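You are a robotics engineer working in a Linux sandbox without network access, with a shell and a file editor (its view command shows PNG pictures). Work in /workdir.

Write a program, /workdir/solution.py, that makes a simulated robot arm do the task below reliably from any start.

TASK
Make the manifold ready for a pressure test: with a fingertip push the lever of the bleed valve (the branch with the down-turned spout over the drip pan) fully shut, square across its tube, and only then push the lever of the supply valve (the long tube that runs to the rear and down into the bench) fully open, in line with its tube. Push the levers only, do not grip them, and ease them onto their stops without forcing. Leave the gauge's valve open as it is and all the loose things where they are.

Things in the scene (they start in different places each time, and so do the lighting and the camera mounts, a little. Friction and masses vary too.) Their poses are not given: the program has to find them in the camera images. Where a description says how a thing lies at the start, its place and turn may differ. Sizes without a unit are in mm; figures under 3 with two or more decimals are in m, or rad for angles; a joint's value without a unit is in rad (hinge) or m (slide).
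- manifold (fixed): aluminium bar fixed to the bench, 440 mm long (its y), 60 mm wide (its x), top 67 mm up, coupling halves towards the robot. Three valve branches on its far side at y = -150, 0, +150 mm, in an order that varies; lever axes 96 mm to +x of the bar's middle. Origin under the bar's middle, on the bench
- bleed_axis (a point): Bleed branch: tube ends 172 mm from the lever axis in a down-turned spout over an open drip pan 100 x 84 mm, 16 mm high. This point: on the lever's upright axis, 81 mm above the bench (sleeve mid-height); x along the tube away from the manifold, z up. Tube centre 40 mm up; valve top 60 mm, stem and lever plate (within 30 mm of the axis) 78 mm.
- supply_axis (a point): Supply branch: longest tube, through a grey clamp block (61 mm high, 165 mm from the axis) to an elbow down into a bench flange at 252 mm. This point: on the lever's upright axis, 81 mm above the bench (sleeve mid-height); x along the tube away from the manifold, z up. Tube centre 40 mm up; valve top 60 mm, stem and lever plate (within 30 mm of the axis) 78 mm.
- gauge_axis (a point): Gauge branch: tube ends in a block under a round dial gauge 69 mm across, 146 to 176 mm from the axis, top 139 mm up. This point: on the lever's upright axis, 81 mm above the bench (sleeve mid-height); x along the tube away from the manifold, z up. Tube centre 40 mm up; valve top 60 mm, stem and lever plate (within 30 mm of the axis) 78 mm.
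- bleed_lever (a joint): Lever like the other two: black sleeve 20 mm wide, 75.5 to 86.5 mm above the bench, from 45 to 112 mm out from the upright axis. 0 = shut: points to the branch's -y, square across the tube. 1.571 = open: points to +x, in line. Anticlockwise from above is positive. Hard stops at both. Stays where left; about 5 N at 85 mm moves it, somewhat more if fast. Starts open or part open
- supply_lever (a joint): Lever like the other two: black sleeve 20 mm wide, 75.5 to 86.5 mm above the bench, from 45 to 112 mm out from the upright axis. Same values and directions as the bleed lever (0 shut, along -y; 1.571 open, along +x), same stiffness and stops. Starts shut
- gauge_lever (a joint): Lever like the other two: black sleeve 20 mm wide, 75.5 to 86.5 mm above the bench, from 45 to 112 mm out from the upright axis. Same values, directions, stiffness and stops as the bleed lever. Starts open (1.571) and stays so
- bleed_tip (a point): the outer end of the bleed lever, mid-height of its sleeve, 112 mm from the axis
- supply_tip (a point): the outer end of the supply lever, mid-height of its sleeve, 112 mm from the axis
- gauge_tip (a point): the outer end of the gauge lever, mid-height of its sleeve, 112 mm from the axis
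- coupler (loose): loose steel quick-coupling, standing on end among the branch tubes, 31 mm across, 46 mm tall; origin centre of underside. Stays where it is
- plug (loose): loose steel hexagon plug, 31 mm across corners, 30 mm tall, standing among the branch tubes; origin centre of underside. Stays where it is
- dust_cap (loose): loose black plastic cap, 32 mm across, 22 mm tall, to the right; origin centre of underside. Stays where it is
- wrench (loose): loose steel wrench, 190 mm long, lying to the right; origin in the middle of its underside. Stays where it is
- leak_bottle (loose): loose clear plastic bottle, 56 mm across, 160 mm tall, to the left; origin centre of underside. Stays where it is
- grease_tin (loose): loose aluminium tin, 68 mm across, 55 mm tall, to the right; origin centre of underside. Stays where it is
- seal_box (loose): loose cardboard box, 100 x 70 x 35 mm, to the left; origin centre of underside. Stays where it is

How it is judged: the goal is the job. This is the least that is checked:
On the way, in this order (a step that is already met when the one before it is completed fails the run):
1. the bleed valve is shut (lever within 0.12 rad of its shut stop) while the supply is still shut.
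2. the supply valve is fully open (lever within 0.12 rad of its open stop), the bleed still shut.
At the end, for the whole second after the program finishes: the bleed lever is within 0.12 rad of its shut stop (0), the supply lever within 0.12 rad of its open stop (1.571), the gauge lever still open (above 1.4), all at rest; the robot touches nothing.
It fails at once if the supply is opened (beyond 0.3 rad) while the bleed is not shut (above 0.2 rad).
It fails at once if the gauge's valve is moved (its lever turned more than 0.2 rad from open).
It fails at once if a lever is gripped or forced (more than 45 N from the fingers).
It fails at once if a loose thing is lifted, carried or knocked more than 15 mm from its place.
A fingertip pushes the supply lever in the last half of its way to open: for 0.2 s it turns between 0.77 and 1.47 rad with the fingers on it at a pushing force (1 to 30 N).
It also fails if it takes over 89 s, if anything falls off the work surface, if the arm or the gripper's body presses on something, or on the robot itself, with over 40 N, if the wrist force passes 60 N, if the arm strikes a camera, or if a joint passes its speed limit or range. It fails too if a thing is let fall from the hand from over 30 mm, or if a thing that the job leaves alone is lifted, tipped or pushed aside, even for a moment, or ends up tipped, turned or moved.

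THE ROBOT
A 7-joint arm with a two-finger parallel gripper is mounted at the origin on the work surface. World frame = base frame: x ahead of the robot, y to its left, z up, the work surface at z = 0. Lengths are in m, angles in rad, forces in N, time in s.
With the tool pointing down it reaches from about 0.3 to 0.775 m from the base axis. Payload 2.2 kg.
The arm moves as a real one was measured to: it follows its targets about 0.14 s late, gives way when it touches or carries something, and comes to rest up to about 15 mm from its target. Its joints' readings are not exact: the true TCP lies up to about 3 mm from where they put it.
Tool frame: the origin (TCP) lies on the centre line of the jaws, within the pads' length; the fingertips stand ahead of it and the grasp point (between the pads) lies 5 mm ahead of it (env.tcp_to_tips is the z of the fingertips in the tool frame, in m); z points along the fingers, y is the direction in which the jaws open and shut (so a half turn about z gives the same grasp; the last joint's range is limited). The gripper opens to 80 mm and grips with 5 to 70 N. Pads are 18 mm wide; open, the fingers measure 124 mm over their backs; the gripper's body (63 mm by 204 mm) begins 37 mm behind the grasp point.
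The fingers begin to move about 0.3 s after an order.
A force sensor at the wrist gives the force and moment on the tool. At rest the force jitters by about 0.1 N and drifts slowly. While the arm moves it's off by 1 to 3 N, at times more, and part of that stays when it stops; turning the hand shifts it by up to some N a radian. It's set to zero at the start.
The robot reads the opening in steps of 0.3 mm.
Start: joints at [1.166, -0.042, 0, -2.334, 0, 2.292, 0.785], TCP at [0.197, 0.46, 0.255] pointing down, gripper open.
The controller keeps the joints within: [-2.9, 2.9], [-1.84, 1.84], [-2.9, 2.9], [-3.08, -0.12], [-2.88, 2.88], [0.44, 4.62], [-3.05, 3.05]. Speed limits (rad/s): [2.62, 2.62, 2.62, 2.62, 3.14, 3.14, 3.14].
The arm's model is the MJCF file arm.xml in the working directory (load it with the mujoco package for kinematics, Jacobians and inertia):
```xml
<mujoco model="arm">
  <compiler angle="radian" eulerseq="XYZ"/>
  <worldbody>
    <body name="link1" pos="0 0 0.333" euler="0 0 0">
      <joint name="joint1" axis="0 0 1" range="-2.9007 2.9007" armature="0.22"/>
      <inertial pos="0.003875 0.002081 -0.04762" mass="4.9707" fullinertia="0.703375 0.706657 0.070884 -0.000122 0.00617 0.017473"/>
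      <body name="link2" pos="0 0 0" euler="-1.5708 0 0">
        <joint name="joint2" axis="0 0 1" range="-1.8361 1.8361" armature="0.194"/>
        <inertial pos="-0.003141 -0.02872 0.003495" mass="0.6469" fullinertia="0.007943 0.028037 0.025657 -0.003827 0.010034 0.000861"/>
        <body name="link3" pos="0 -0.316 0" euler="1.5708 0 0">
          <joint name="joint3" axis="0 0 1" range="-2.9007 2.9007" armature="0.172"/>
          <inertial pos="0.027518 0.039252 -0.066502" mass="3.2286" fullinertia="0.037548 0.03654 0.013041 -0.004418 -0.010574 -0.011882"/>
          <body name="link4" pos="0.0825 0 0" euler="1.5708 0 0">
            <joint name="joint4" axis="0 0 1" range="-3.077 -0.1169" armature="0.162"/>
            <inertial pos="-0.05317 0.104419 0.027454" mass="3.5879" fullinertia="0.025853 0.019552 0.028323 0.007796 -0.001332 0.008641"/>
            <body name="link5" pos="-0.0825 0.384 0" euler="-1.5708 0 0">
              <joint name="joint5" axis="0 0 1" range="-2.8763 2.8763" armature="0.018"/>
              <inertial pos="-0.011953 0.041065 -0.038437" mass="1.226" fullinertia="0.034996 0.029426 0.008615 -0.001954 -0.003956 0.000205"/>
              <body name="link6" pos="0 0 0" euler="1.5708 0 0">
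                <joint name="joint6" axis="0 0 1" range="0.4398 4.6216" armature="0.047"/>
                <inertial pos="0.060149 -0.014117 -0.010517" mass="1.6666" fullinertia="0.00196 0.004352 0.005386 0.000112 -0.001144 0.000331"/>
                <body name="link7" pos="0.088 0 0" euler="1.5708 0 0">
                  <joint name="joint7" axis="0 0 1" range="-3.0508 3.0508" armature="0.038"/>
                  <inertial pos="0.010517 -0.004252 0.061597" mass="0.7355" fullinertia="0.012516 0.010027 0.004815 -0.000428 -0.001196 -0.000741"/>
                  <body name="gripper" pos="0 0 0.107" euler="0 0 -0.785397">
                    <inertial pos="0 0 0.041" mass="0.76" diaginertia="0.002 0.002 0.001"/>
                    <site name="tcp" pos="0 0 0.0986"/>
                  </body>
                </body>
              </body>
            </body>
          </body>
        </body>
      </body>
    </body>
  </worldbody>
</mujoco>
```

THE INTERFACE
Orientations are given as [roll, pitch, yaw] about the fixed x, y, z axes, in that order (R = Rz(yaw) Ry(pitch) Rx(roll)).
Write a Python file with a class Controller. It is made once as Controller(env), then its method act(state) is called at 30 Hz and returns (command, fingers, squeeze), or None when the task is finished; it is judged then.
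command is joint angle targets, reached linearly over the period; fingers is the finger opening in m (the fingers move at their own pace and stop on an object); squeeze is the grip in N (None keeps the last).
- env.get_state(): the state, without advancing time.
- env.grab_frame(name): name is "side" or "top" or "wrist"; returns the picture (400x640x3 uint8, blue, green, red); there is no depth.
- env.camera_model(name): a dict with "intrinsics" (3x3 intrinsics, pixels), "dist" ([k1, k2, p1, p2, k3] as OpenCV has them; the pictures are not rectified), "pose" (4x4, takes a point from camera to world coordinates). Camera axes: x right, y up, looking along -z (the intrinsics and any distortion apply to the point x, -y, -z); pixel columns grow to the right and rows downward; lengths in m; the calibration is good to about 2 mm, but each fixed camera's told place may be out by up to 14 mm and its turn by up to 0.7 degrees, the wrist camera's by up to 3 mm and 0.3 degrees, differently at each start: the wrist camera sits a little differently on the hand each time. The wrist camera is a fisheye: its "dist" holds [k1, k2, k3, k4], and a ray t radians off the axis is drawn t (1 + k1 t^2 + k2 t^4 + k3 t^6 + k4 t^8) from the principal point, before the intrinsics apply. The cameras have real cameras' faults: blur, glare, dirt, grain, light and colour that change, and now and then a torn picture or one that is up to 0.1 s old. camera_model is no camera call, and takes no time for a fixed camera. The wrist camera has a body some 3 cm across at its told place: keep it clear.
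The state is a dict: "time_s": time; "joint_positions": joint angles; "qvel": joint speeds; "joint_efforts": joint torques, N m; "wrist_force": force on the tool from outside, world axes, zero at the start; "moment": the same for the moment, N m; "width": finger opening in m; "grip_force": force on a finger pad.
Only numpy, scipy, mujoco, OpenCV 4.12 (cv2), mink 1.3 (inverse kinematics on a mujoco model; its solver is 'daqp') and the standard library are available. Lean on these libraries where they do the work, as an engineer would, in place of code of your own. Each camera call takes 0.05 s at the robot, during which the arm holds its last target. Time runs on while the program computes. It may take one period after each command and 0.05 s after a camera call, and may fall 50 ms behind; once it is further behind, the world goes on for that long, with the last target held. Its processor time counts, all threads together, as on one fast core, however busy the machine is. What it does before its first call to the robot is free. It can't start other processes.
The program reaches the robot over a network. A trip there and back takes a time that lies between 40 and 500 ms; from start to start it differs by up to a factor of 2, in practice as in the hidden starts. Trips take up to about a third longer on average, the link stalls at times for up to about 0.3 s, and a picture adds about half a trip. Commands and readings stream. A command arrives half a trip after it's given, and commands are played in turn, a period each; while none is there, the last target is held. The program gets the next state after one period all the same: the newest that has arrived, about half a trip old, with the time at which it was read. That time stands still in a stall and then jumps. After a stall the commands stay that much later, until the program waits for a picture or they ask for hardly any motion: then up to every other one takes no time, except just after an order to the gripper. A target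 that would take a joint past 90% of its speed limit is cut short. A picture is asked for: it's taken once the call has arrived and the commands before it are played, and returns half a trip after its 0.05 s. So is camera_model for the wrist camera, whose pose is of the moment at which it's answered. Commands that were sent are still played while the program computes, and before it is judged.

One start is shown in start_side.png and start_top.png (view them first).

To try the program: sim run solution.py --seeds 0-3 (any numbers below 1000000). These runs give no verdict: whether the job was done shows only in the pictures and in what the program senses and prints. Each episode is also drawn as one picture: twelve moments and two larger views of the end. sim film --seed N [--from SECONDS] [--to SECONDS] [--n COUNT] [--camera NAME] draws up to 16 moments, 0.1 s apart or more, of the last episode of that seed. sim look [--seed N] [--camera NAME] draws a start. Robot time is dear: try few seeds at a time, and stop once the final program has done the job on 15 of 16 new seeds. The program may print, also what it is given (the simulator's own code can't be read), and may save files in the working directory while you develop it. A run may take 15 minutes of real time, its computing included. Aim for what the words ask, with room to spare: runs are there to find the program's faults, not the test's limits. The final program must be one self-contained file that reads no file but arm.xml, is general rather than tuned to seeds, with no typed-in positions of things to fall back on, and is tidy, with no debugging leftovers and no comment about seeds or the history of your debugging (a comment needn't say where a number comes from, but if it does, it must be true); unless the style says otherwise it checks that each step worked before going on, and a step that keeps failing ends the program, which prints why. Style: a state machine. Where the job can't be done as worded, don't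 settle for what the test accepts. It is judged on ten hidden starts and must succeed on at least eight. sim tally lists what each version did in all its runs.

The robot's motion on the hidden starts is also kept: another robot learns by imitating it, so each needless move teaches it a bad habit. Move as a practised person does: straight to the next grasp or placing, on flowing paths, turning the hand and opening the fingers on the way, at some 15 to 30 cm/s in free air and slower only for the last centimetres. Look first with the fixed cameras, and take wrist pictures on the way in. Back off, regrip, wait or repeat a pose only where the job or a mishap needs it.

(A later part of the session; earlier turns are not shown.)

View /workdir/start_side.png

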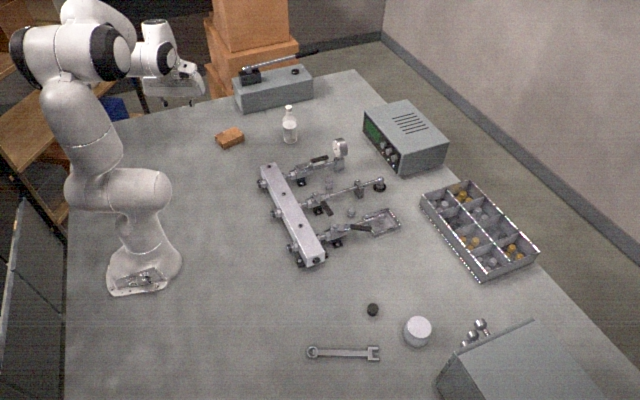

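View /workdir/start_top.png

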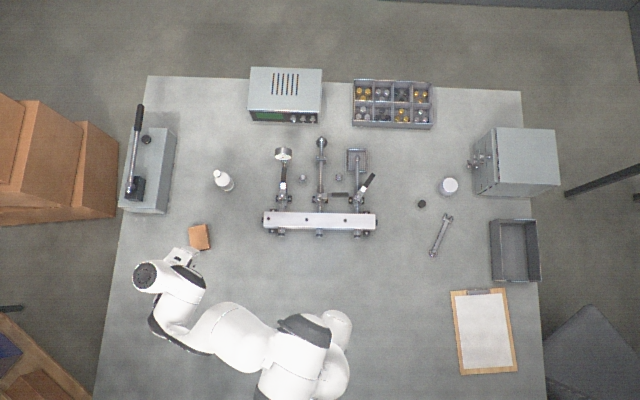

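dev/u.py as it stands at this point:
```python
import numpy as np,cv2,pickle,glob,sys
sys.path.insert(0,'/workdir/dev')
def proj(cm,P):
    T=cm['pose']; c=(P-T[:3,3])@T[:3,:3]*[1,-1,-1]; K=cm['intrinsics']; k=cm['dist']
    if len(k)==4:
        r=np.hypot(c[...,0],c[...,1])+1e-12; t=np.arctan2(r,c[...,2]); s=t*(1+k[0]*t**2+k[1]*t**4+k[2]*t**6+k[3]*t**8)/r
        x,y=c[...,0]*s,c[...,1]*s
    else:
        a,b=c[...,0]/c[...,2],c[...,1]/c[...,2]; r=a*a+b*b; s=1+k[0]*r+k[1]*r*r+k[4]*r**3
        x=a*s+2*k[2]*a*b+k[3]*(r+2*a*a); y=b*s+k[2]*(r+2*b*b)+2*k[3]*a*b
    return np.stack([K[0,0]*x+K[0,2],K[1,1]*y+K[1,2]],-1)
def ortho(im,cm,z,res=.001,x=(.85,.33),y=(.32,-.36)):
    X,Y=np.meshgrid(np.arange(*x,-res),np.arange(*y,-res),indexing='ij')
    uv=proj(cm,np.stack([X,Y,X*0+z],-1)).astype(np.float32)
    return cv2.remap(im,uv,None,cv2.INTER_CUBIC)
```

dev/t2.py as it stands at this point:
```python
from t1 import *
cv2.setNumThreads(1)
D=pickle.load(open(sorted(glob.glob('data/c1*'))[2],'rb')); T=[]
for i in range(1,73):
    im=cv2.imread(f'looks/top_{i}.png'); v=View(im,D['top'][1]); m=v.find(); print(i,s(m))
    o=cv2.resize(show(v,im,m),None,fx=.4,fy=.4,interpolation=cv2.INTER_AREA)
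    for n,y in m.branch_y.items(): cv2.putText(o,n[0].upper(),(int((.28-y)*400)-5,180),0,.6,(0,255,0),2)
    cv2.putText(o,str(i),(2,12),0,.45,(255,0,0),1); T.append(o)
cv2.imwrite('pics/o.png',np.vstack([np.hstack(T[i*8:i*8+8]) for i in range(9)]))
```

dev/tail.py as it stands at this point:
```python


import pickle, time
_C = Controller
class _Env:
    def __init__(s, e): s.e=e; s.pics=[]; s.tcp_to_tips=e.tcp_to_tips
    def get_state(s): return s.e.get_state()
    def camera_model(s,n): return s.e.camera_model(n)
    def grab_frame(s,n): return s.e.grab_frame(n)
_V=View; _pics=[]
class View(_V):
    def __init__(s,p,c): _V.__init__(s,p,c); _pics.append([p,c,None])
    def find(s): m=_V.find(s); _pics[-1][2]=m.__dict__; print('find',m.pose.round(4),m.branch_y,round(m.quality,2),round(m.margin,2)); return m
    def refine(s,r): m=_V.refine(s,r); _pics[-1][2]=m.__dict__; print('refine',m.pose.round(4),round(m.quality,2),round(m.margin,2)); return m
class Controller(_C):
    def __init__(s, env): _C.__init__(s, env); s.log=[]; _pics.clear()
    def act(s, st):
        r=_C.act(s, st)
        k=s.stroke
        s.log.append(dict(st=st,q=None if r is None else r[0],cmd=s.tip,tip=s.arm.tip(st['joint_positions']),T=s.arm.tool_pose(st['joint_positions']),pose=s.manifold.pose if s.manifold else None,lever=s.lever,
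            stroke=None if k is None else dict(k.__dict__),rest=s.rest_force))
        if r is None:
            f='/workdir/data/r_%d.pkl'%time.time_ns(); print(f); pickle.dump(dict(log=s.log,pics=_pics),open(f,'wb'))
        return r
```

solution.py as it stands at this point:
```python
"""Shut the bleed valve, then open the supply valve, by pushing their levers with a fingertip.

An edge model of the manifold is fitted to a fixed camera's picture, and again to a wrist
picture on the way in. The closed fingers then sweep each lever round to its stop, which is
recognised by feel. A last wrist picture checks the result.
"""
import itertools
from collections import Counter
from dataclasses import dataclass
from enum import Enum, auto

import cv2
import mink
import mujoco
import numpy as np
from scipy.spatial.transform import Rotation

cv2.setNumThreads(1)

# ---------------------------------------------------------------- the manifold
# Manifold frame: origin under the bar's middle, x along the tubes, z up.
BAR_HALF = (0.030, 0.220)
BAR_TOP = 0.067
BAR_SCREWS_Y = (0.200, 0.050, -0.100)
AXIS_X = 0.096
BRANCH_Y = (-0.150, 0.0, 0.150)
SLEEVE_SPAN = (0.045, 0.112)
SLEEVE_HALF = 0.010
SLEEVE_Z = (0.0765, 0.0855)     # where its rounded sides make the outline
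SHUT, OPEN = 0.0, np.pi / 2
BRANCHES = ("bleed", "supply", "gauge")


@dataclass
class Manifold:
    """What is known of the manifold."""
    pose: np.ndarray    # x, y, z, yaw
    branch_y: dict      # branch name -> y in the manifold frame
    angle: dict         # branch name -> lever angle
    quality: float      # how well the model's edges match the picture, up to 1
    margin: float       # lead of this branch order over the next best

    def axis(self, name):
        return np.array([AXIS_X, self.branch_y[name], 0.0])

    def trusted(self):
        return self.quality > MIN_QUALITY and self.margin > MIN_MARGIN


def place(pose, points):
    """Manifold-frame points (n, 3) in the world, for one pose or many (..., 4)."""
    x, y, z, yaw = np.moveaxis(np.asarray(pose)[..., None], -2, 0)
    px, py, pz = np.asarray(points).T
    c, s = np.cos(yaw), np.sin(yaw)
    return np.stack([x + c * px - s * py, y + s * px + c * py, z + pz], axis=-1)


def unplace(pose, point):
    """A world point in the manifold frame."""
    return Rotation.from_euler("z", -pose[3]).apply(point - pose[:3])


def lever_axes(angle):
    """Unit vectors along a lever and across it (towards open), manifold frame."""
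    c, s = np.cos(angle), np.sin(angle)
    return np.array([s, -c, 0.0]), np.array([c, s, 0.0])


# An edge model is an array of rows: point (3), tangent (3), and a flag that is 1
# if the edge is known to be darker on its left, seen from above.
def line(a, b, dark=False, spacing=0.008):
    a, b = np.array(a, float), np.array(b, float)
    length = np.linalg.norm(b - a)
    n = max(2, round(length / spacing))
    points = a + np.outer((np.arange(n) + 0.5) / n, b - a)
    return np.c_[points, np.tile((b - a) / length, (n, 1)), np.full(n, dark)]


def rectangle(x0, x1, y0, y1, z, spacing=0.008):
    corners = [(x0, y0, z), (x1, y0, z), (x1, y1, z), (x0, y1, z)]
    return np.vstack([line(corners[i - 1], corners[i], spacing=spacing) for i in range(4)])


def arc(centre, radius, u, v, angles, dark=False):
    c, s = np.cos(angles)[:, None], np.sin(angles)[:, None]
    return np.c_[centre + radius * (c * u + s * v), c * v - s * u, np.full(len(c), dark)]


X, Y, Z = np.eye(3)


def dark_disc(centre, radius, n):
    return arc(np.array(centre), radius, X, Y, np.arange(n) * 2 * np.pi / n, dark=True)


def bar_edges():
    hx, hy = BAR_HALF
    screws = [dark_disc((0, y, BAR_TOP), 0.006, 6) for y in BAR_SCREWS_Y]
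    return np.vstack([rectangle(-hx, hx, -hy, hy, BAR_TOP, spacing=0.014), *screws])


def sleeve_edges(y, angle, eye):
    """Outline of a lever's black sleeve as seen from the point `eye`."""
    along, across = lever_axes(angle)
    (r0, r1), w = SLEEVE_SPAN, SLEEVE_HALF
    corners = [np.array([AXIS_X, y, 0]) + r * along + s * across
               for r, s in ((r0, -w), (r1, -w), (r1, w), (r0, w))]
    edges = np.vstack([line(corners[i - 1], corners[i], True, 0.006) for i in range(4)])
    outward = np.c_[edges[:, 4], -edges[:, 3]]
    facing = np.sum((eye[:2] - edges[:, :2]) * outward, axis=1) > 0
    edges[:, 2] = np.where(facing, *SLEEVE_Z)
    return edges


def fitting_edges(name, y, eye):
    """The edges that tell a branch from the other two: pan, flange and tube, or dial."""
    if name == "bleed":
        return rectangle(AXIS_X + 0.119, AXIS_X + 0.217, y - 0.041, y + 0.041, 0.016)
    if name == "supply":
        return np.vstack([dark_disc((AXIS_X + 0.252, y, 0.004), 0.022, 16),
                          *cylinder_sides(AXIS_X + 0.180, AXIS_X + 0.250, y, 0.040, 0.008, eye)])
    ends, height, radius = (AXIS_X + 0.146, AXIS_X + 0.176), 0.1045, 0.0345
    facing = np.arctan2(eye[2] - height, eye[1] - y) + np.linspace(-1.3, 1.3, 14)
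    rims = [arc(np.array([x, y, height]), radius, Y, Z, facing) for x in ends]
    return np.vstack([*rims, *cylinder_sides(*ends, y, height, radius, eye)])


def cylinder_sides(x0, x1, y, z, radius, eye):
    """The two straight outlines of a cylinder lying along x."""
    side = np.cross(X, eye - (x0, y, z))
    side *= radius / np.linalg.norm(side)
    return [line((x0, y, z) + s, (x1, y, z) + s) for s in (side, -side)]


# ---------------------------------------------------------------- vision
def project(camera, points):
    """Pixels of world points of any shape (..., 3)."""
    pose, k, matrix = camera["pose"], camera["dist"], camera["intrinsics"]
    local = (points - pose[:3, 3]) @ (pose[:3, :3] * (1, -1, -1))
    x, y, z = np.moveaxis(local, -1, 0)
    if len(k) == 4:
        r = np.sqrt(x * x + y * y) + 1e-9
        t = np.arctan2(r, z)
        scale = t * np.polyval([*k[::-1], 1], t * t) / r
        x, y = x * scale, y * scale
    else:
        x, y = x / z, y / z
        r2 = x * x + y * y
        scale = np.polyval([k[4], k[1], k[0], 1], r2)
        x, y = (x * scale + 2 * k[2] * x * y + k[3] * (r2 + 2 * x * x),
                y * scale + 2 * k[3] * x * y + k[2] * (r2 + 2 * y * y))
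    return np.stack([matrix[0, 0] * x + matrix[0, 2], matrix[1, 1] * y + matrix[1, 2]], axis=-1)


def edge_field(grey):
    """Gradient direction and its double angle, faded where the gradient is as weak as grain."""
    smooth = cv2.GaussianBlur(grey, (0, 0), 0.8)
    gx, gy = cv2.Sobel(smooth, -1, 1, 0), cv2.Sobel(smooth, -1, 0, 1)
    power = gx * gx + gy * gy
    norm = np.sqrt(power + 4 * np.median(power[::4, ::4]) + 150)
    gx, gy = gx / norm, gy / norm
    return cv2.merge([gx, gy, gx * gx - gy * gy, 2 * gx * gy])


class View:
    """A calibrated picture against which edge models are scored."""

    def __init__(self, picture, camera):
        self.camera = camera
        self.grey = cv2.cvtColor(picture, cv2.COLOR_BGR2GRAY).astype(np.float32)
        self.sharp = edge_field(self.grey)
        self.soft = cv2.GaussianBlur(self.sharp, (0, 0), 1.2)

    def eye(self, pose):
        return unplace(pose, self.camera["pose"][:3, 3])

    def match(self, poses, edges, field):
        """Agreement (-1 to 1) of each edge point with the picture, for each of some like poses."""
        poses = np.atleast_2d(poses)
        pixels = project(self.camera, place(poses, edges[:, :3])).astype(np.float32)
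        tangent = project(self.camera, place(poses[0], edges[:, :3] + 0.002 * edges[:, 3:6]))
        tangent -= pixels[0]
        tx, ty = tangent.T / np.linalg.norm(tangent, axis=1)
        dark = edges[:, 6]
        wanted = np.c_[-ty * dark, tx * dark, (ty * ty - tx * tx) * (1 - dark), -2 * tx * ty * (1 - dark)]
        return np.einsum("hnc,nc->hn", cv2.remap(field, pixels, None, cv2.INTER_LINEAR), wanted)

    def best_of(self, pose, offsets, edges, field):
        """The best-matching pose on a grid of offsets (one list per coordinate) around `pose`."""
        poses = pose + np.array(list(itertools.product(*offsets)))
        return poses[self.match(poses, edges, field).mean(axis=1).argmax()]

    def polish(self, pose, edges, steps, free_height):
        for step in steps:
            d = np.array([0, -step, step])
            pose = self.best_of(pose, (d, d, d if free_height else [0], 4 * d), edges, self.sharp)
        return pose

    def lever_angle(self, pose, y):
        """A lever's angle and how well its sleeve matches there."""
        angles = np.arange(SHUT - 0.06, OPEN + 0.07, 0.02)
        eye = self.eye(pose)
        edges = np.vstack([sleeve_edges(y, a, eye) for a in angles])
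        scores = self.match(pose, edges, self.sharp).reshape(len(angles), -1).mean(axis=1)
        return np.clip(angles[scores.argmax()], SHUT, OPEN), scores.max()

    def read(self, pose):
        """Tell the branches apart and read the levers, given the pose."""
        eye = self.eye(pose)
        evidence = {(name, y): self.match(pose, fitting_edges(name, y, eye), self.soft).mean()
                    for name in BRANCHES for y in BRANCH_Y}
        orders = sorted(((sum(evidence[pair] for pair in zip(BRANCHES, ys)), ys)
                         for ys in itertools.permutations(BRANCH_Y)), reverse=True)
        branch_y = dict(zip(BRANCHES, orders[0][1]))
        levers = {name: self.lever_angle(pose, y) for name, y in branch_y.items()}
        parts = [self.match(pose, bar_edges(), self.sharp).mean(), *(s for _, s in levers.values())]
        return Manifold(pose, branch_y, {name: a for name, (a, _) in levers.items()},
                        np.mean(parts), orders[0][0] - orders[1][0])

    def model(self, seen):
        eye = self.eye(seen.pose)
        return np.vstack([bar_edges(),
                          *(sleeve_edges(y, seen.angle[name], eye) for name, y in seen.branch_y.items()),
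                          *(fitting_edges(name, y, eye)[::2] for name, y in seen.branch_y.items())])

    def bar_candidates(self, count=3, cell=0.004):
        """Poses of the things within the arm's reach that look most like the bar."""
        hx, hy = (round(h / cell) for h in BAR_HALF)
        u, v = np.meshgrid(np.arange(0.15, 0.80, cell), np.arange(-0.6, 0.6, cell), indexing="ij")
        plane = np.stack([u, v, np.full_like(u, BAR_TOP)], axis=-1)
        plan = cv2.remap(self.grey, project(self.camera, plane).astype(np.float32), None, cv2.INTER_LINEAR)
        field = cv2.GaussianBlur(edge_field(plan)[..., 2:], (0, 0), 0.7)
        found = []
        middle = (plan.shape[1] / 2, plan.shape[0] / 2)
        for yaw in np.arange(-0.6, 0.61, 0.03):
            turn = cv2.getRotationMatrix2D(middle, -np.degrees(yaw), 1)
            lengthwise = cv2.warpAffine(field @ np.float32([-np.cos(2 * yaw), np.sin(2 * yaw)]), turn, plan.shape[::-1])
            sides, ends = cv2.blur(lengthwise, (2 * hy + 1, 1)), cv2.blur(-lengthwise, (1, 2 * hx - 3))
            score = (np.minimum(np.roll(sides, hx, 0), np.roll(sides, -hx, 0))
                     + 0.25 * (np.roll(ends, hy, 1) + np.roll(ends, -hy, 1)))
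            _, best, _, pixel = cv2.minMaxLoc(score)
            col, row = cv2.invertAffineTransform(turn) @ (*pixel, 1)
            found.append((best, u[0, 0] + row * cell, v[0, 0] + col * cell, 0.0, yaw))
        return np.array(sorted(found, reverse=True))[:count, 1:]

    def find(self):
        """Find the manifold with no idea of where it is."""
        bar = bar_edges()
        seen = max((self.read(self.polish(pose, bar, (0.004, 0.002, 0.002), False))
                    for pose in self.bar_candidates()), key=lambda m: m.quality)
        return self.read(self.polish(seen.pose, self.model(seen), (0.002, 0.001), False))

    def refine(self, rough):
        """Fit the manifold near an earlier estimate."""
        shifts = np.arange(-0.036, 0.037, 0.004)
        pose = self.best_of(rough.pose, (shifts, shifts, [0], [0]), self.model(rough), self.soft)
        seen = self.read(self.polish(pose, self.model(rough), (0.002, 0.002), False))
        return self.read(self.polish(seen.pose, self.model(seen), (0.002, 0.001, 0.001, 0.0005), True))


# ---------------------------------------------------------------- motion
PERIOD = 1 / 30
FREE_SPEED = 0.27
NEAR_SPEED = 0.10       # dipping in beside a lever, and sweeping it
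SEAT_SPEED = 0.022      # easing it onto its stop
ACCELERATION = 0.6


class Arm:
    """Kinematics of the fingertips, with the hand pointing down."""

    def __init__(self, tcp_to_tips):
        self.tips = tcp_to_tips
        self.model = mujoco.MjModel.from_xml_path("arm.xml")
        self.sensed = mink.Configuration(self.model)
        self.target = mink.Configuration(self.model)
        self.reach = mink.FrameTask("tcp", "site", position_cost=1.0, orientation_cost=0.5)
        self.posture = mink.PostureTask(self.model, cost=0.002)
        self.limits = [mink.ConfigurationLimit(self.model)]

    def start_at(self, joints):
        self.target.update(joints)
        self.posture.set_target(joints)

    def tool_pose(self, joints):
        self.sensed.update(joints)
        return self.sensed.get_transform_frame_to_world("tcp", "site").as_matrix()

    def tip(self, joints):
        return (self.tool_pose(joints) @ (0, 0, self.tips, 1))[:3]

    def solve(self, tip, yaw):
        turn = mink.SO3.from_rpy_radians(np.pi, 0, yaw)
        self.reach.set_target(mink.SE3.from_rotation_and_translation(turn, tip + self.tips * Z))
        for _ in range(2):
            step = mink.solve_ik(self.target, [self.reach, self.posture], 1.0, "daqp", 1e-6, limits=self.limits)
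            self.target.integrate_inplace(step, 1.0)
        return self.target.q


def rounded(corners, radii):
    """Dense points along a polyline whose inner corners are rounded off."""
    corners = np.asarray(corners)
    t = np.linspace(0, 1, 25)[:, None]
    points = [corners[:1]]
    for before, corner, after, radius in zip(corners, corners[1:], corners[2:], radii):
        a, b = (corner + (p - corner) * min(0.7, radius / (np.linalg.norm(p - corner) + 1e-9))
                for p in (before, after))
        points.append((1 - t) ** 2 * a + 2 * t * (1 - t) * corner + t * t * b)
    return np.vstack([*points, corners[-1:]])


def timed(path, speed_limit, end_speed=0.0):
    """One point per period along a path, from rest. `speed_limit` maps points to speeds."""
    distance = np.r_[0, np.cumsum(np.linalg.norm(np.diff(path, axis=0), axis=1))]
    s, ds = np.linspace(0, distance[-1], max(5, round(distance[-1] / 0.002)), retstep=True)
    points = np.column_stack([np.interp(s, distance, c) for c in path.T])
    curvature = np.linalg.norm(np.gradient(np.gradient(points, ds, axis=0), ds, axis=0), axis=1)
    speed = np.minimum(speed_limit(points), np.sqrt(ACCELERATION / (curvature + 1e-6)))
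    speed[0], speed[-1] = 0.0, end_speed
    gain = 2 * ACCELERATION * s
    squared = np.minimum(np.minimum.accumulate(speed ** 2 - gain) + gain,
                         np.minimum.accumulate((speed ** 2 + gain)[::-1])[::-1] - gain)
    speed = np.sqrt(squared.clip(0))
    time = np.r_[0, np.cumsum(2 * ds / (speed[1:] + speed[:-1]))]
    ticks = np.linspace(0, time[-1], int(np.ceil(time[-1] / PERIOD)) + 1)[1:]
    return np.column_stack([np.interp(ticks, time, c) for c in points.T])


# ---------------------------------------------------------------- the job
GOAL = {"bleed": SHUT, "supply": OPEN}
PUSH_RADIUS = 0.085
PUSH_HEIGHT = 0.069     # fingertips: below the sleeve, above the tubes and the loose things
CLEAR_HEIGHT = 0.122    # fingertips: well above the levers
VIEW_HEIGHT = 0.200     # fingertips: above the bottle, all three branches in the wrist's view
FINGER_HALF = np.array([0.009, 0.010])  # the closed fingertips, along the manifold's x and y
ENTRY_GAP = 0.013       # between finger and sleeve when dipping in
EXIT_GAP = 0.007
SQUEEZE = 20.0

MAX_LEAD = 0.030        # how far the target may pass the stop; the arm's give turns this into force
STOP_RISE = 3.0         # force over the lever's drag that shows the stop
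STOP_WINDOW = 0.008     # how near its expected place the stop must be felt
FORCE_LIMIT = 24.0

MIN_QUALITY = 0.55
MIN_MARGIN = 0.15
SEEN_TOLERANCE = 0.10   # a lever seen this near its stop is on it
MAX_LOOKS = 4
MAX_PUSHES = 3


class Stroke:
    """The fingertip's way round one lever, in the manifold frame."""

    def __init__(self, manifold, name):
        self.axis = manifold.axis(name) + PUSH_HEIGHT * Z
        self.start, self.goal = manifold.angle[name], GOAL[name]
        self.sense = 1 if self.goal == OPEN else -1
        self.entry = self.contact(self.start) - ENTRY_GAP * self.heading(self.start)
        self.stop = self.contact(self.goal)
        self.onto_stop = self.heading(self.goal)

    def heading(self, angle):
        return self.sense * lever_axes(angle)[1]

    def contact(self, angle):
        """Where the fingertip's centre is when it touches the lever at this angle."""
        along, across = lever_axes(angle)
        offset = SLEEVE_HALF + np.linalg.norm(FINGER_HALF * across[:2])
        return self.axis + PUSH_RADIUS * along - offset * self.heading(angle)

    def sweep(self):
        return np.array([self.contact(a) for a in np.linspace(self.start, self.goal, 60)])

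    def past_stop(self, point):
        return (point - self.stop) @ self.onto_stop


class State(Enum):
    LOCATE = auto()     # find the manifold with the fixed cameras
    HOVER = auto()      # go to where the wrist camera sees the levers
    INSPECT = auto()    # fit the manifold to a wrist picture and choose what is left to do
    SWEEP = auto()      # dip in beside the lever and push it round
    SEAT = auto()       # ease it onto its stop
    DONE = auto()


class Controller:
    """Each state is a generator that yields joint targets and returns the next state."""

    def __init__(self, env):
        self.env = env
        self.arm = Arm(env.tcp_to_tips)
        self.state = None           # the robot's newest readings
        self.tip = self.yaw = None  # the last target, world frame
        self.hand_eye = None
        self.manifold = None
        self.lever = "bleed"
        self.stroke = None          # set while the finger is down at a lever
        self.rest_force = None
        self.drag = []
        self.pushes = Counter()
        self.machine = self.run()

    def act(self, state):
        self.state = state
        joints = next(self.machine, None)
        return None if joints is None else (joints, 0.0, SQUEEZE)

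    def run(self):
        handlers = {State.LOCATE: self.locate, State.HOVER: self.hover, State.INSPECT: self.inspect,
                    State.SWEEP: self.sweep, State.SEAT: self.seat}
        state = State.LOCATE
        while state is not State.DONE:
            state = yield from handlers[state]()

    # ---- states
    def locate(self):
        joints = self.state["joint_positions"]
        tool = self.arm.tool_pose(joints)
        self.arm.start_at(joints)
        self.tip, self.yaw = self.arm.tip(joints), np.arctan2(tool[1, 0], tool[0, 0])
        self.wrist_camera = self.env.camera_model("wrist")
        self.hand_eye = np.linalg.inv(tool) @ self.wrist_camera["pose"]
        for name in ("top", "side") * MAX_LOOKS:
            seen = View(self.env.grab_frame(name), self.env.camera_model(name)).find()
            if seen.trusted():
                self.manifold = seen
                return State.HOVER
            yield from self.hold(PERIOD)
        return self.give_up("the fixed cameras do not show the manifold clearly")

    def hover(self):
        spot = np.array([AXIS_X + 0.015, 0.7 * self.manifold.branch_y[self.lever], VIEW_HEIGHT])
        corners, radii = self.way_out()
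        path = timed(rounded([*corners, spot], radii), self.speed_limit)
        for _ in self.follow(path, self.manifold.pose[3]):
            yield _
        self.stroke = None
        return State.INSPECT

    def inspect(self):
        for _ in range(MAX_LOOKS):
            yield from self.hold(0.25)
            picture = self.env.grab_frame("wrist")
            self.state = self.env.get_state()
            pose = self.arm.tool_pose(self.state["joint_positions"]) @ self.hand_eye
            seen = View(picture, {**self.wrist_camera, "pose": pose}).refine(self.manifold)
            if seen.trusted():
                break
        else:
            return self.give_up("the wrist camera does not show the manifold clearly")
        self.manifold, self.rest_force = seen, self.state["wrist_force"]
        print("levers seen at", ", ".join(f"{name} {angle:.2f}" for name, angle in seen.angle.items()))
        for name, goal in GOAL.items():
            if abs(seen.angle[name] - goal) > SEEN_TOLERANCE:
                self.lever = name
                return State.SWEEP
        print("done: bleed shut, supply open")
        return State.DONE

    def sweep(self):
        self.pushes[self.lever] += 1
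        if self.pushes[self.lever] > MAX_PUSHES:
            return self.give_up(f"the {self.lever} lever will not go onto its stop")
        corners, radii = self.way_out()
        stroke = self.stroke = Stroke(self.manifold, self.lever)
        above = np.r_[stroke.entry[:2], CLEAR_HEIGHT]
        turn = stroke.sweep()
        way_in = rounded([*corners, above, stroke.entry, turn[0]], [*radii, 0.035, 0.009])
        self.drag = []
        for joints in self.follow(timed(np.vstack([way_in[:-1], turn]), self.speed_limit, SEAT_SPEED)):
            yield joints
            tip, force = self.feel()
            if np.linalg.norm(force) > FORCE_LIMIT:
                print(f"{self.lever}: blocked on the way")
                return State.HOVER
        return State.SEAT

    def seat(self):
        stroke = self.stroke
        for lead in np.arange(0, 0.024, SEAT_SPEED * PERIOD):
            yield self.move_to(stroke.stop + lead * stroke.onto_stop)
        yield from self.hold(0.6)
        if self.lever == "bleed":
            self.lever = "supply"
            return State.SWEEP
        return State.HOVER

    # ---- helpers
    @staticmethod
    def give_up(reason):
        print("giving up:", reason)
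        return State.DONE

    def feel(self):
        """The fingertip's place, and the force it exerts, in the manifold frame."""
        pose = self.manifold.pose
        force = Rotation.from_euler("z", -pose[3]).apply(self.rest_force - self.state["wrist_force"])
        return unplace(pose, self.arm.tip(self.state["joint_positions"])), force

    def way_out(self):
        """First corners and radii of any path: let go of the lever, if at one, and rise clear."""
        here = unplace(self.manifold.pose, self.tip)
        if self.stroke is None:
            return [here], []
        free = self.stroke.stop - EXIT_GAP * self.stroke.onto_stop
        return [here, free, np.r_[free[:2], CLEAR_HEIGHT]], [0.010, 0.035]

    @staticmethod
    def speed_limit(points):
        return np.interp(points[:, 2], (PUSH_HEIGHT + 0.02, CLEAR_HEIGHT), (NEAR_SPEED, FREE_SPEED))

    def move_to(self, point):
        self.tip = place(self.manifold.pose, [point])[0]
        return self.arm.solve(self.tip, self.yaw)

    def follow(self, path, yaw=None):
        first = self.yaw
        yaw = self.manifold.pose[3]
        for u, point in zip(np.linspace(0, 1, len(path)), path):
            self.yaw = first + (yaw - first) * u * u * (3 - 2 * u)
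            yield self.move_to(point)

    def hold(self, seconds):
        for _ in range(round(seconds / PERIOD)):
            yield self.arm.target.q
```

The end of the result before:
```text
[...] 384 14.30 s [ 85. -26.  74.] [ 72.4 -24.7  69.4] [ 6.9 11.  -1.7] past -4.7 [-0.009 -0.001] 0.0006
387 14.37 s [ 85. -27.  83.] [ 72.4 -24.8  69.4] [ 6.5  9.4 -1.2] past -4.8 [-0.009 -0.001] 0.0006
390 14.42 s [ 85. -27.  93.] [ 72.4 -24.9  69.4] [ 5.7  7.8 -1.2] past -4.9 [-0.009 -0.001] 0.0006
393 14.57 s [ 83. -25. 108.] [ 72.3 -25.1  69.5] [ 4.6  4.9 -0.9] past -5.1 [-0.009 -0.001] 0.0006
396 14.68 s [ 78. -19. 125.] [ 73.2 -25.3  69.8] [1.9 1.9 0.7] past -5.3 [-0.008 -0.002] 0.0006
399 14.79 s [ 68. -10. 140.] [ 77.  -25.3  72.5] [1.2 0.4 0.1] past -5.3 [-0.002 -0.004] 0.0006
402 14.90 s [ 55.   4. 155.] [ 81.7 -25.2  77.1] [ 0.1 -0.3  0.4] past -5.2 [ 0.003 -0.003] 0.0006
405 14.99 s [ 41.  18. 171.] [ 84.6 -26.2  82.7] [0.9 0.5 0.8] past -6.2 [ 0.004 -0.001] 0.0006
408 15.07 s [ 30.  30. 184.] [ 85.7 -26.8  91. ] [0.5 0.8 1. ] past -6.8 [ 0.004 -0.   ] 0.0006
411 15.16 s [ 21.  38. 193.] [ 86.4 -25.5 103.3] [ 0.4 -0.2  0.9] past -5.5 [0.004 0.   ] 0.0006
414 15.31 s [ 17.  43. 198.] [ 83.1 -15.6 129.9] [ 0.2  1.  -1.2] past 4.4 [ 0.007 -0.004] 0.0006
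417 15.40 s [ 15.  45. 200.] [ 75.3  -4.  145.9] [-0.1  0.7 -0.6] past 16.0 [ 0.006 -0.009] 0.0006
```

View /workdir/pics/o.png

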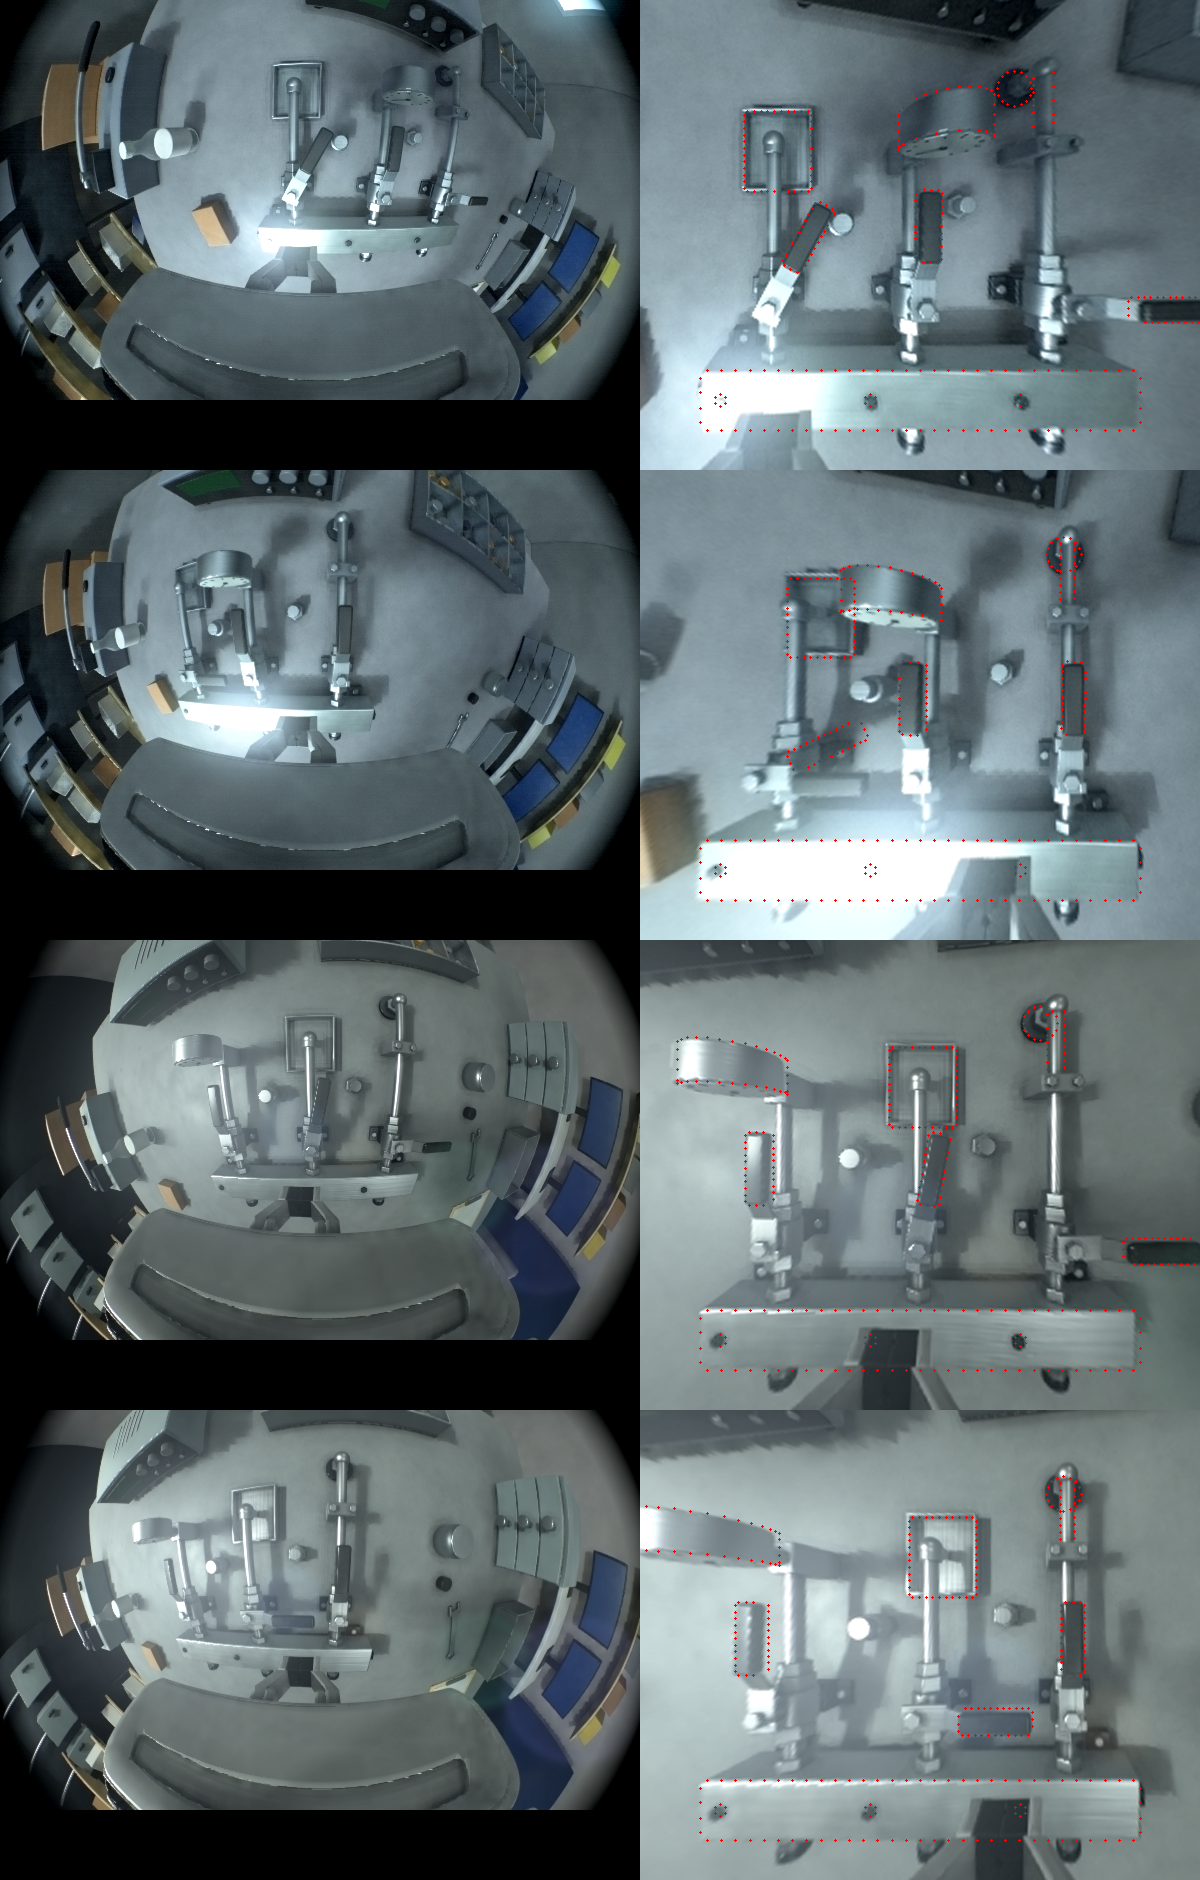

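```bash
cd /workdir; cat > dev/ed.py <<'E'
s=open('solution.py').read()
def rep(a,b):
    global s
    assert s.count(a)==1,a
    s=s.replace(a,b)
def between(a,b,new):
    global s
    i=s.index(a); j=s.index(b,i) if b else len(s)
    s=s[:i]+new+s[j:]
between('BRANCHES = (','def place(','''BRANCHES = ("bleed", "supply", "gauge")
ORDERS = list(itertools.permutations(BRANCH_Y))
# A push begun from these angles catches its lever wherever it stands.
UNSEEN_ANGLE = {"bleed": OPEN, "supply": SHUT, "gauge": OPEN}

MIN_QUALITY = 0.40
MIN_MARGIN = 0.12
MIN_SLEEVE_MATCH = 0.60


@dataclass
class Manifold:
    """What is known of the manifold."""
    pose: np.ndarray    # x, y, z, yaw
    branch_y: dict      # branch name -> y in the manifold frame
    angle: dict         # branch name -> lever angle
    votes: np.ndarray   # evidence for each of ORDERS, summed over the pictures
    quality: float = 0  # how well the model's edges match the last picture, up to 1

    def axis(self, name):
        return np.array([AXIS_X, self.branch_y[name], 0.0])

    def trusted(self):
        second, best = np.sort(self.votes)[-2:]
        return self.quality > MIN_QUALITY and best - second > MIN_MARGIN


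''')
rep('''    def polish(self, pose, edges, steps, free_height):
''','''    def polish(self, pose, edges, steps, free_height=False):
''')
between('    def lever_angle(','    def model(','''    def lever_angle(self, pose, y, otherwise):
        """A lever's angle, or `otherwise` if its sleeve does not show clearly (glare can hide it)."""
        angles = np.arange(SHUT - 0.06, OPEN + 0.07, 0.02)
        eye = self.eye(pose)
        edges = np.vstack([sleeve_edges(y, a, eye) for a in angles])
        scores = self.match(pose, edges, self.sharp).reshape(len(angles), -1).mean(axis=1)
        if scores.max() < MIN_SLEEVE_MATCH:
            return otherwise
        return np.clip(angles[scores.argmax()], SHUT, OPEN)

    def read(self, pose, earlier=None):
        """Tell the branches apart and read the levers, given the pose."""
        eye = self.eye(pose)
        evidence = {(name, y): self.match(pose, fitting_edges(name, y, eye), self.soft).mean()
                    for name in BRANCHES for y in BRANCH_Y}
        votes = np.array([sum(evidence[pair] for pair in zip(BRANCHES, order)) for order in ORDERS])
        if earlier:
            votes += earlier.votes
        branch_y = dict(zip(BRANCHES, ORDERS[votes.argmax()]))
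        known = earlier.angle if earlier and earlier.branch_y == branch_y else UNSEEN_ANGLE
        angle = {name: self.lever_angle(pose, y, known[name]) for name, y in branch_y.items()}
        seen = Manifold(pose, branch_y, angle, votes)
        seen.quality = self.match(pose, self.model(seen), self.sharp).mean()
        return seen

''')
rep('''    def model(self, seen):
''','''    def model(self, seen):
        """All the edges of the manifold as `seen` describes it."""
''')
between('    def find(self):','# ---------------------------------------------------------------- motion','''    def find(self):
        """Find the manifold with no idea of where it is."""
        bar = bar_edges()
        seen = max((self.read(self.polish(pose, bar, (0.004, 0.002, 0.002)))
                    for pose in self.bar_candidates()), key=lambda m: m.quality)
        return self.read(self.polish(seen.pose, self.model(seen), (0.002, 0.001)))

    def refine(self, rough):
        """Fit the manifold near an earlier estimate."""
        shifts = np.arange(-0.040, 0.041, 0.004)
        edges = self.model(rough)
        pose = self.best_of(rough.pose, (shifts, shifts, [0], [0]), edges, self.soft)
        seen = self.read(self.polish(pose, edges, (0.002, 0.002, 0.002)), rough)
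        pose = self.polish(seen.pose, self.model(seen), (0.002, 0.001, 0.001, 0.0005), free_height=True)
        seen = self.read(pose, rough)
        seen.pose[2] /= 2   # the apparent height is part arm error, part camera error
        return seen


''')
between('# ---------------------------------------------------------------- the job',None,'''# ---------------------------------------------------------------- the job
GOAL = {"bleed": SHUT, "supply": OPEN}      # in the order of work
PUSH_RADIUS = 0.085
PUSH_HEIGHT = 0.069     # fingertips: below the sleeve, above the tubes and the loose things
CLEAR_HEIGHT = 0.122    # fingertips: well above the levers
VIEW_HEIGHT = 0.200     # fingertips: above the bottle, all three branches in the wrist's view
FINGER_HALF = np.array([0.010, 0.0135])     # closed fingers at the sleeve, manifold x and y
ENTRY_GAP = 0.012       # between finger and sleeve when dipping in
EXIT_GAP = 0.006
SQUEEZE = 20.0

# The arm gives way by about 2.5 mm per newton, so the target leads the finger while it pushes.
SWEEP_LEAD = 0.010
MAX_LEAD = 0.042
STOP_FORCE = 7.0        # least force that can be the stop
STOP_RISE = 2.5         # gain in force, with the finger standing still, that shows the stop
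STOP_WINDOW = 0.009     # how near its expected place the stop must be felt
FORCE_LIMIT = 24.0

SEEN_TOLERANCE = 0.10   # a lever seen this near its stop is on it
MAX_LOOKS = 4
MAX_PUSHES = 3


class Stroke:
    """The fingertip's way round one lever, in the manifold frame."""

    def __init__(self, manifold, name):
        self.axis = manifold.axis(name) + PUSH_HEIGHT * Z
        self.start, self.goal = manifold.angle[name], GOAL[name]
        self.sense = 1 if self.goal == OPEN else -1
        self.entry = self.target(self.start, -ENTRY_GAP)
        self.stop = self.target(self.goal, 0.0)
        self.onto_stop = self.sense * lever_axes(self.goal)[1]

    def target(self, angle, lead):
        """The fingertip's centre, `lead` beyond where it touches the lever at this angle."""
        along, across = lever_axes(angle)
        touch = SLEEVE_HALF + np.linalg.norm(FINGER_HALF * across[:2])
        return self.axis + PUSH_RADIUS * along + (lead - touch) * self.sense * across

    def sweep(self):
        return np.array([self.target(self.start + u * (self.goal - self.start), SWEEP_LEAD * min(1, 4 * u))
                         for u in np.linspace(0, 1, 60)])


class State(Enum):
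    LOCATE = auto()     # find the manifold with the fixed cameras
    HOVER = auto()      # go to where the wrist camera sees the levers
    INSPECT = auto()    # fit the manifold to a wrist picture and choose what is left to do
    SWEEP = auto()      # dip in beside the lever and push it round
    SEAT = auto()       # ease it onto its stop
    DONE = auto()


class Controller:
    """Each state is a generator that yields joint targets and returns the next state."""

    def __init__(self, env):
        self.env = env
        self.arm = Arm(env.tcp_to_tips)
        self.readings = None
        self.tip = self.yaw = None  # the last target, world frame
        self.wrist_camera = self.hand_eye = None
        self.manifold = None
        self.lever = "bleed"
        self.stroke = None          # set while the finger is at a lever
        self.rest_force = None
        self.pushes = Counter()
        self.machine = self.run()

    def act(self, state):
        self.readings = state
        joints = next(self.machine, None)
        return None if joints is None else (joints, 0.0, SQUEEZE)

    def run(self):
        handlers = {State.LOCATE: self.locate, State.HOVER: self.hover, State.INSPECT: self.inspect,
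                    State.SWEEP: self.sweep, State.SEAT: self.seat}
        state = State.LOCATE
        while state is not State.DONE:
            state = yield from handlers[state]()

    # ---- states
    def locate(self):
        joints = self.readings["joint_positions"]
        tool = self.arm.tool_pose(joints)
        self.arm.start_at(joints)
        self.tip, self.yaw = self.arm.tip(joints), np.arctan2(tool[1, 0], tool[0, 0])
        self.wrist_camera = self.env.camera_model("wrist")
        self.hand_eye = np.linalg.inv(tool) @ self.wrist_camera["pose"]
        for name in ("top", "side") * MAX_LOOKS:
            seen = View(self.env.grab_frame(name), self.env.camera_model(name)).find()
            if seen.trusted():
                self.manifold = seen
                return State.HOVER
            yield from self.hold(PERIOD)
        return self.give_up("the fixed cameras do not show the manifold clearly")

    def hover(self):
        spot = np.array([AXIS_X + 0.015, 0.7 * self.manifold.branch_y[self.lever], VIEW_HEIGHT])
        corners, radii = self.way_out()
        yield from self.follow(timed(rounded([*corners, spot], radii)))
        self.stroke = None
        return State.INSPECT

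    def inspect(self):
        for _ in range(MAX_LOOKS):
            yield from self.hold(0.25)
            picture = self.env.grab_frame("wrist")
            self.readings = self.env.get_state()
            pose = self.arm.tool_pose(self.readings["joint_positions"]) @ self.hand_eye
            seen = View(picture, {**self.wrist_camera, "pose": pose}).refine(self.manifold)
            if seen.trusted():
                break
        else:
            return self.give_up("the wrist camera does not show the manifold clearly")
        self.manifold, self.rest_force = seen, self.readings["wrist_force"]
        print("levers at", ", ".join(f"{name} {angle:.2f}" for name, angle in seen.angle.items()))
        for name, goal in GOAL.items():
            if abs(seen.angle[name] - goal) > SEEN_TOLERANCE:
                if self.pushes[name] >= MAX_PUSHES:
                    return self.give_up(f"the {name} lever will not go onto its stop")
                self.lever = name
                return State.SWEEP
        print("done: bleed shut, supply open")
        return State.DONE

    def sweep(self):
        self.pushes[self.lever] += 1
        corners, radii = self.way_out()
        self.stroke = Stroke(self.manifold, self.lever)
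        entry, turn = self.stroke.entry, self.stroke.sweep()
        way_in = rounded([*corners, np.r_[entry[:2], CLEAR_HEIGHT], entry, turn[0]], [*radii, 0.035, 0.008])
        for joints in self.follow(timed(np.vstack([way_in[:-1], turn]), end_speed=SEAT_SPEED)):
            yield joints
            if np.linalg.norm(self.feel()[1]) > FORCE_LIMIT:
                print(f"{self.lever}: blocked on the way")
                return State.HOVER
        return State.SEAT

    def seat(self):
        """Creep on until the finger stands still while the force grows."""
        stroke = self.stroke
        still_at, still_since, force_then = -np.inf, None, None
        for lead in np.arange(SWEEP_LEAD, MAX_LEAD + 1.0 * SEAT_SPEED, SEAT_SPEED * PERIOD)[1:]:
            yield self.move_to(stroke.target(stroke.goal, min(lead, MAX_LEAD)))
            tip, force = self.feel()
            past, push = (tip - stroke.stop) @ stroke.onto_stop, force @ stroke.onto_stop
            now = self.readings["time_s"]
            if past > still_at + 0.001:
                still_at, still_since, force_then = past, now, push
            stopped = now - still_since > 0.15 and push > max(STOP_FORCE, force_then + STOP_RISE)
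            if stopped and abs(past) < STOP_WINDOW:
                print(f"{self.lever}: stop felt with {push:.1f} N, {past * 1000:+.1f} mm from where expected")
                self.manifold.angle[self.lever] = stroke.goal
                if self.lever == "bleed" and self.manifold.angle["supply"] < OPEN - SEEN_TOLERANCE:
                    self.lever = "supply"
                    return State.SWEEP
                return State.HOVER
            if np.linalg.norm(force) > FORCE_LIMIT:
                break
        print(f"{self.lever}: stop not felt where expected")
        return State.HOVER

    # ---- helpers
    @staticmethod
    def give_up(reason):
        print("giving up:", reason)
        return State.DONE

    def feel(self):
        """The fingertip's place, and the force it exerts, in the manifold frame."""
        pose = self.manifold.pose
        force = Rotation.from_euler("z", -pose[3]).apply(self.rest_force - self.readings["wrist_force"])
        return unplace(pose, self.arm.tip(self.readings["joint_positions"])), force

    def way_out(self):
        """First corners and radii of any path: let go of the lever, if at one, and rise clear."""
        here = unplace(self.manifold.pose, self.tip)
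        if self.stroke is None:
            return [here], []
        finger = self.feel()[0]
        pressing = (here - finger)[:2]
        free = finger[:2] - EXIT_GAP * pressing / (np.linalg.norm(pressing) + 1e-9)
        return [here, np.r_[free, here[2]], np.r_[free, CLEAR_HEIGHT]], [0.010, 0.035]

    def move_to(self, point):
        """Joint targets for a fingertip place in the manifold frame."""
        self.tip = place(self.manifold.pose, [point])[0]
        return self.arm.solve(self.tip, self.yaw)

    def follow(self, path):
        """Follow timed points, turning the hand square to the manifold on the way."""
        first, last = self.yaw, self.manifold.pose[3]
        for u, point in zip(np.linspace(0, 1, len(path)), path):
            self.yaw = first + (last - first) * u * u * (3 - 2 * u)
            yield self.move_to(point)

    def hold(self, seconds):
        for _ in range(round(seconds / PERIOD)):
            yield self.arm.target.q
''')
rep('''def timed(path, speed_limit, end_speed=0.0):
    """One point per period along a path, from rest. `speed_limit` maps points to speeds."""''','''def timed(path, end_speed=0.0):
    """One point per period along a path, from rest: fast above the levers, slower among them."""''')
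rep('''    speed = np.minimum(speed_limit(points), np.sqrt(ACCELERATION / (curvature + 1e-6)))
''','''    speed = np.interp(points[:, 2], (0.090, 0.120), (NEAR_SPEED, FREE_SPEED))
    speed = np.minimum(speed, np.sqrt(ACCELERATION / (curvature + 1e-6)))
    speed = np.minimum(speed, np.interp(s[-1] - s, (0, 0.035), (SEAT_SPEED, FREE_SPEED)))
''')
rep("(0, 0.035), (SEAT_SPEED, FREE_SPEED)))\n","(0, 0.045), (SEAT_SPEED, FREE_SPEED)))\n")
open('solution.py','w').write(s)
E
python dev/ed.py
sed -i 's/round(m.margin,2)/np.diff(np.sort(m.votes)[-2:]).round(2)/g' dev/tail.py
cat > dev/t4.py <<'E'
from u import *
sys.path.insert(0,'.')
import solution as S, copy
from solution import *
def sc(v,m):
    eye=v.eye(m.pose); return [round(float(v.match(m.pose,sleeve_edges(y,m.angle[n],eye),v.sharp).mean()),2) for n,y in m.branch_y.items()]
def s(m): return f"{m.pose.round(4)} { [(m.branch_y[k],round(float(m.angle[k]),2)) for k in BRANCHES] } q{m.quality:.2f} m{np.diff(np.sort(m.votes)[-2:])[0]:.2f}"
sets=[]
for f in sorted(glob.glob('data/c1*')):
    D=pickle.load(open(f,'rb')); sets.append([D['top'],D['w'][0][:2]])
cam=sets[2][0][1]
for f in sorted(glob.glob('data/r_*'))[:2]: sets.append([p[:2] for p in pickle.load(open(f,'rb'))['pics'][:3]])
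for P in sets:
    v=View(*P[0]); m=v.find(); print('top',s(m),sc(v,m))
    for p in P[1:]:
        v=View(*p); bad=copy.deepcopy(m); bad.pose[:2]+=(.07,.06); bad2=copy.deepcopy(m); bad2.pose[1]+=.15
        m=v.refine(m); print('  w',s(m),sc(v,m),'wrong-pose q',round(v.refine(bad).quality,2),round(v.refine(bad2).quality,2))
Q=[]
for i in range(1,73):
    v=View(cv2.imread(f'looks/top_{i}.png'),cam); m=v.find(); Q.append([m.quality,np.diff(np.sort(m.votes)[-2:])[0],*sc(v,m)])
print(np.sort(Q,axis=0)[:5].round(2))
E
OMP_NUM_THREADS=1 python dev/t4.py
```

```text
top [ 0.4199  0.1349  0.     -0.108 ] [(0.15, 1.56), (-0.15, 0.02), (0.0, 1.54)] q0.76 m0.58 [0.77, 0.93, 0.93]
  w [ 0.4214  0.1309 -0.0023 -0.11  ] [(0.15, 1.56), (-0.15, 0.02), (0.0, 1.54)] q0.71 m1.59 [0.9, 0.97, 0.88] wrong-pose q 0.19 0.4
top [ 0.4355 -0.0325  0.     -0.24  ] [(-0.15, 1.48), (0.15, 0.06), (0.0, 1.57)] q0.66 m0.30 [0.83, 0.9, 0.84]
  w [ 0.45   -0.0325 -0.0023 -0.246 ] [(-0.15, 1.46), (0.15, 0.06), (0.0, 1.57)] q0.71 m1.54 [0.87, 0.33, 0.81] wrong-pose q 0.3 0.21
top [ 0.4564  0.0796  0.     -0.062 ] [(0.15, 1.48), (0.0, 0.04), (-0.15, 1.54)] q0.75 m0.36 [0.88, 0.81, 0.9]
  w [ 0.4349  0.0671 -0.0015 -0.068 ] [(0.15, 1.5), (0.0, 0.02), (-0.15, 1.56)] q0.78 m1.68 [0.76, 0.85, 0.93] wrong-pose q 0.18 0.49
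top [ 0.4288 -0.056   0.     -0.114 ] [(0.0, 1.08), (-0.15, 0.06), (0.15, 1.56)] q0.74 m0.31 [0.8, 0.93, 0.81]
  w [ 0.4303 -0.0525 -0.0012 -0.12  ] [(0.0, 1.06), (-0.15, 0.02), (0.15, 1.56)] q0.74 m1.08 [0.79, 0.87, 0.9] wrong-pose q 0.2 0.23
top [ 0.4507 -0.0218  0.     -0.118 ] [(0.0, 1.4), (-0.15, 0.06), (0.15, 1.57)] q0.73 m0.26 [0.86, 0.77, 0.94]
  w [ 0.4352 -0.0228 -0.0023 -0.108 ] [(0.0, 1.4), (-0.15, 0.0), (0.15, 1.57)] q0.64 m1.34 [0.62, 0.96, 0.76] wrong-pose q 0.22 0.17
  w [ 0.4342 -0.0223 -0.0034 -0.11  ] [(0.0, 1.4), (-0.15, 1.57), (0.15, 1.56)] q0.62 m2.41 [0.15, 0.76, 0.78] wrong-pose q 0.21 0.3
top [0.4431 0.1379 0.     0.188 ] [(0.15, 1.06), (-0.15, 0.02), (0.0, 1.54)] q0.78 m0.41 [0.78, 0.93, 0.81]
  w [ 0.4556  0.1224 -0.002   0.18  ] [(0.15, 1.06), (-0.15, 0.0), (0.0, 1.56)] q0.69 m1.36 [0.77, 0.91, 0.92] wrong-pose q 0.32 0.26
  w [ 0.4536  0.1204 -0.003   0.19  ] [(0.15, 1.06), (-0.15, 1.56), (0.0, 1.54)] q0.53 m2.13 [0.04, 0.87, 0.61] wrong-pose q 0.23 0.27
[[0.65 0.17 0.63 0.6  0.52]
 [0.7  0.22 0.65 0.67 0.66]
 [0.7  0.23 0.71 0.7  0.7 ]
 [0.71 0.24 0.72 0.71 0.7 ]
 [0.72 0.25 0.72 0.72 0.72]]
```

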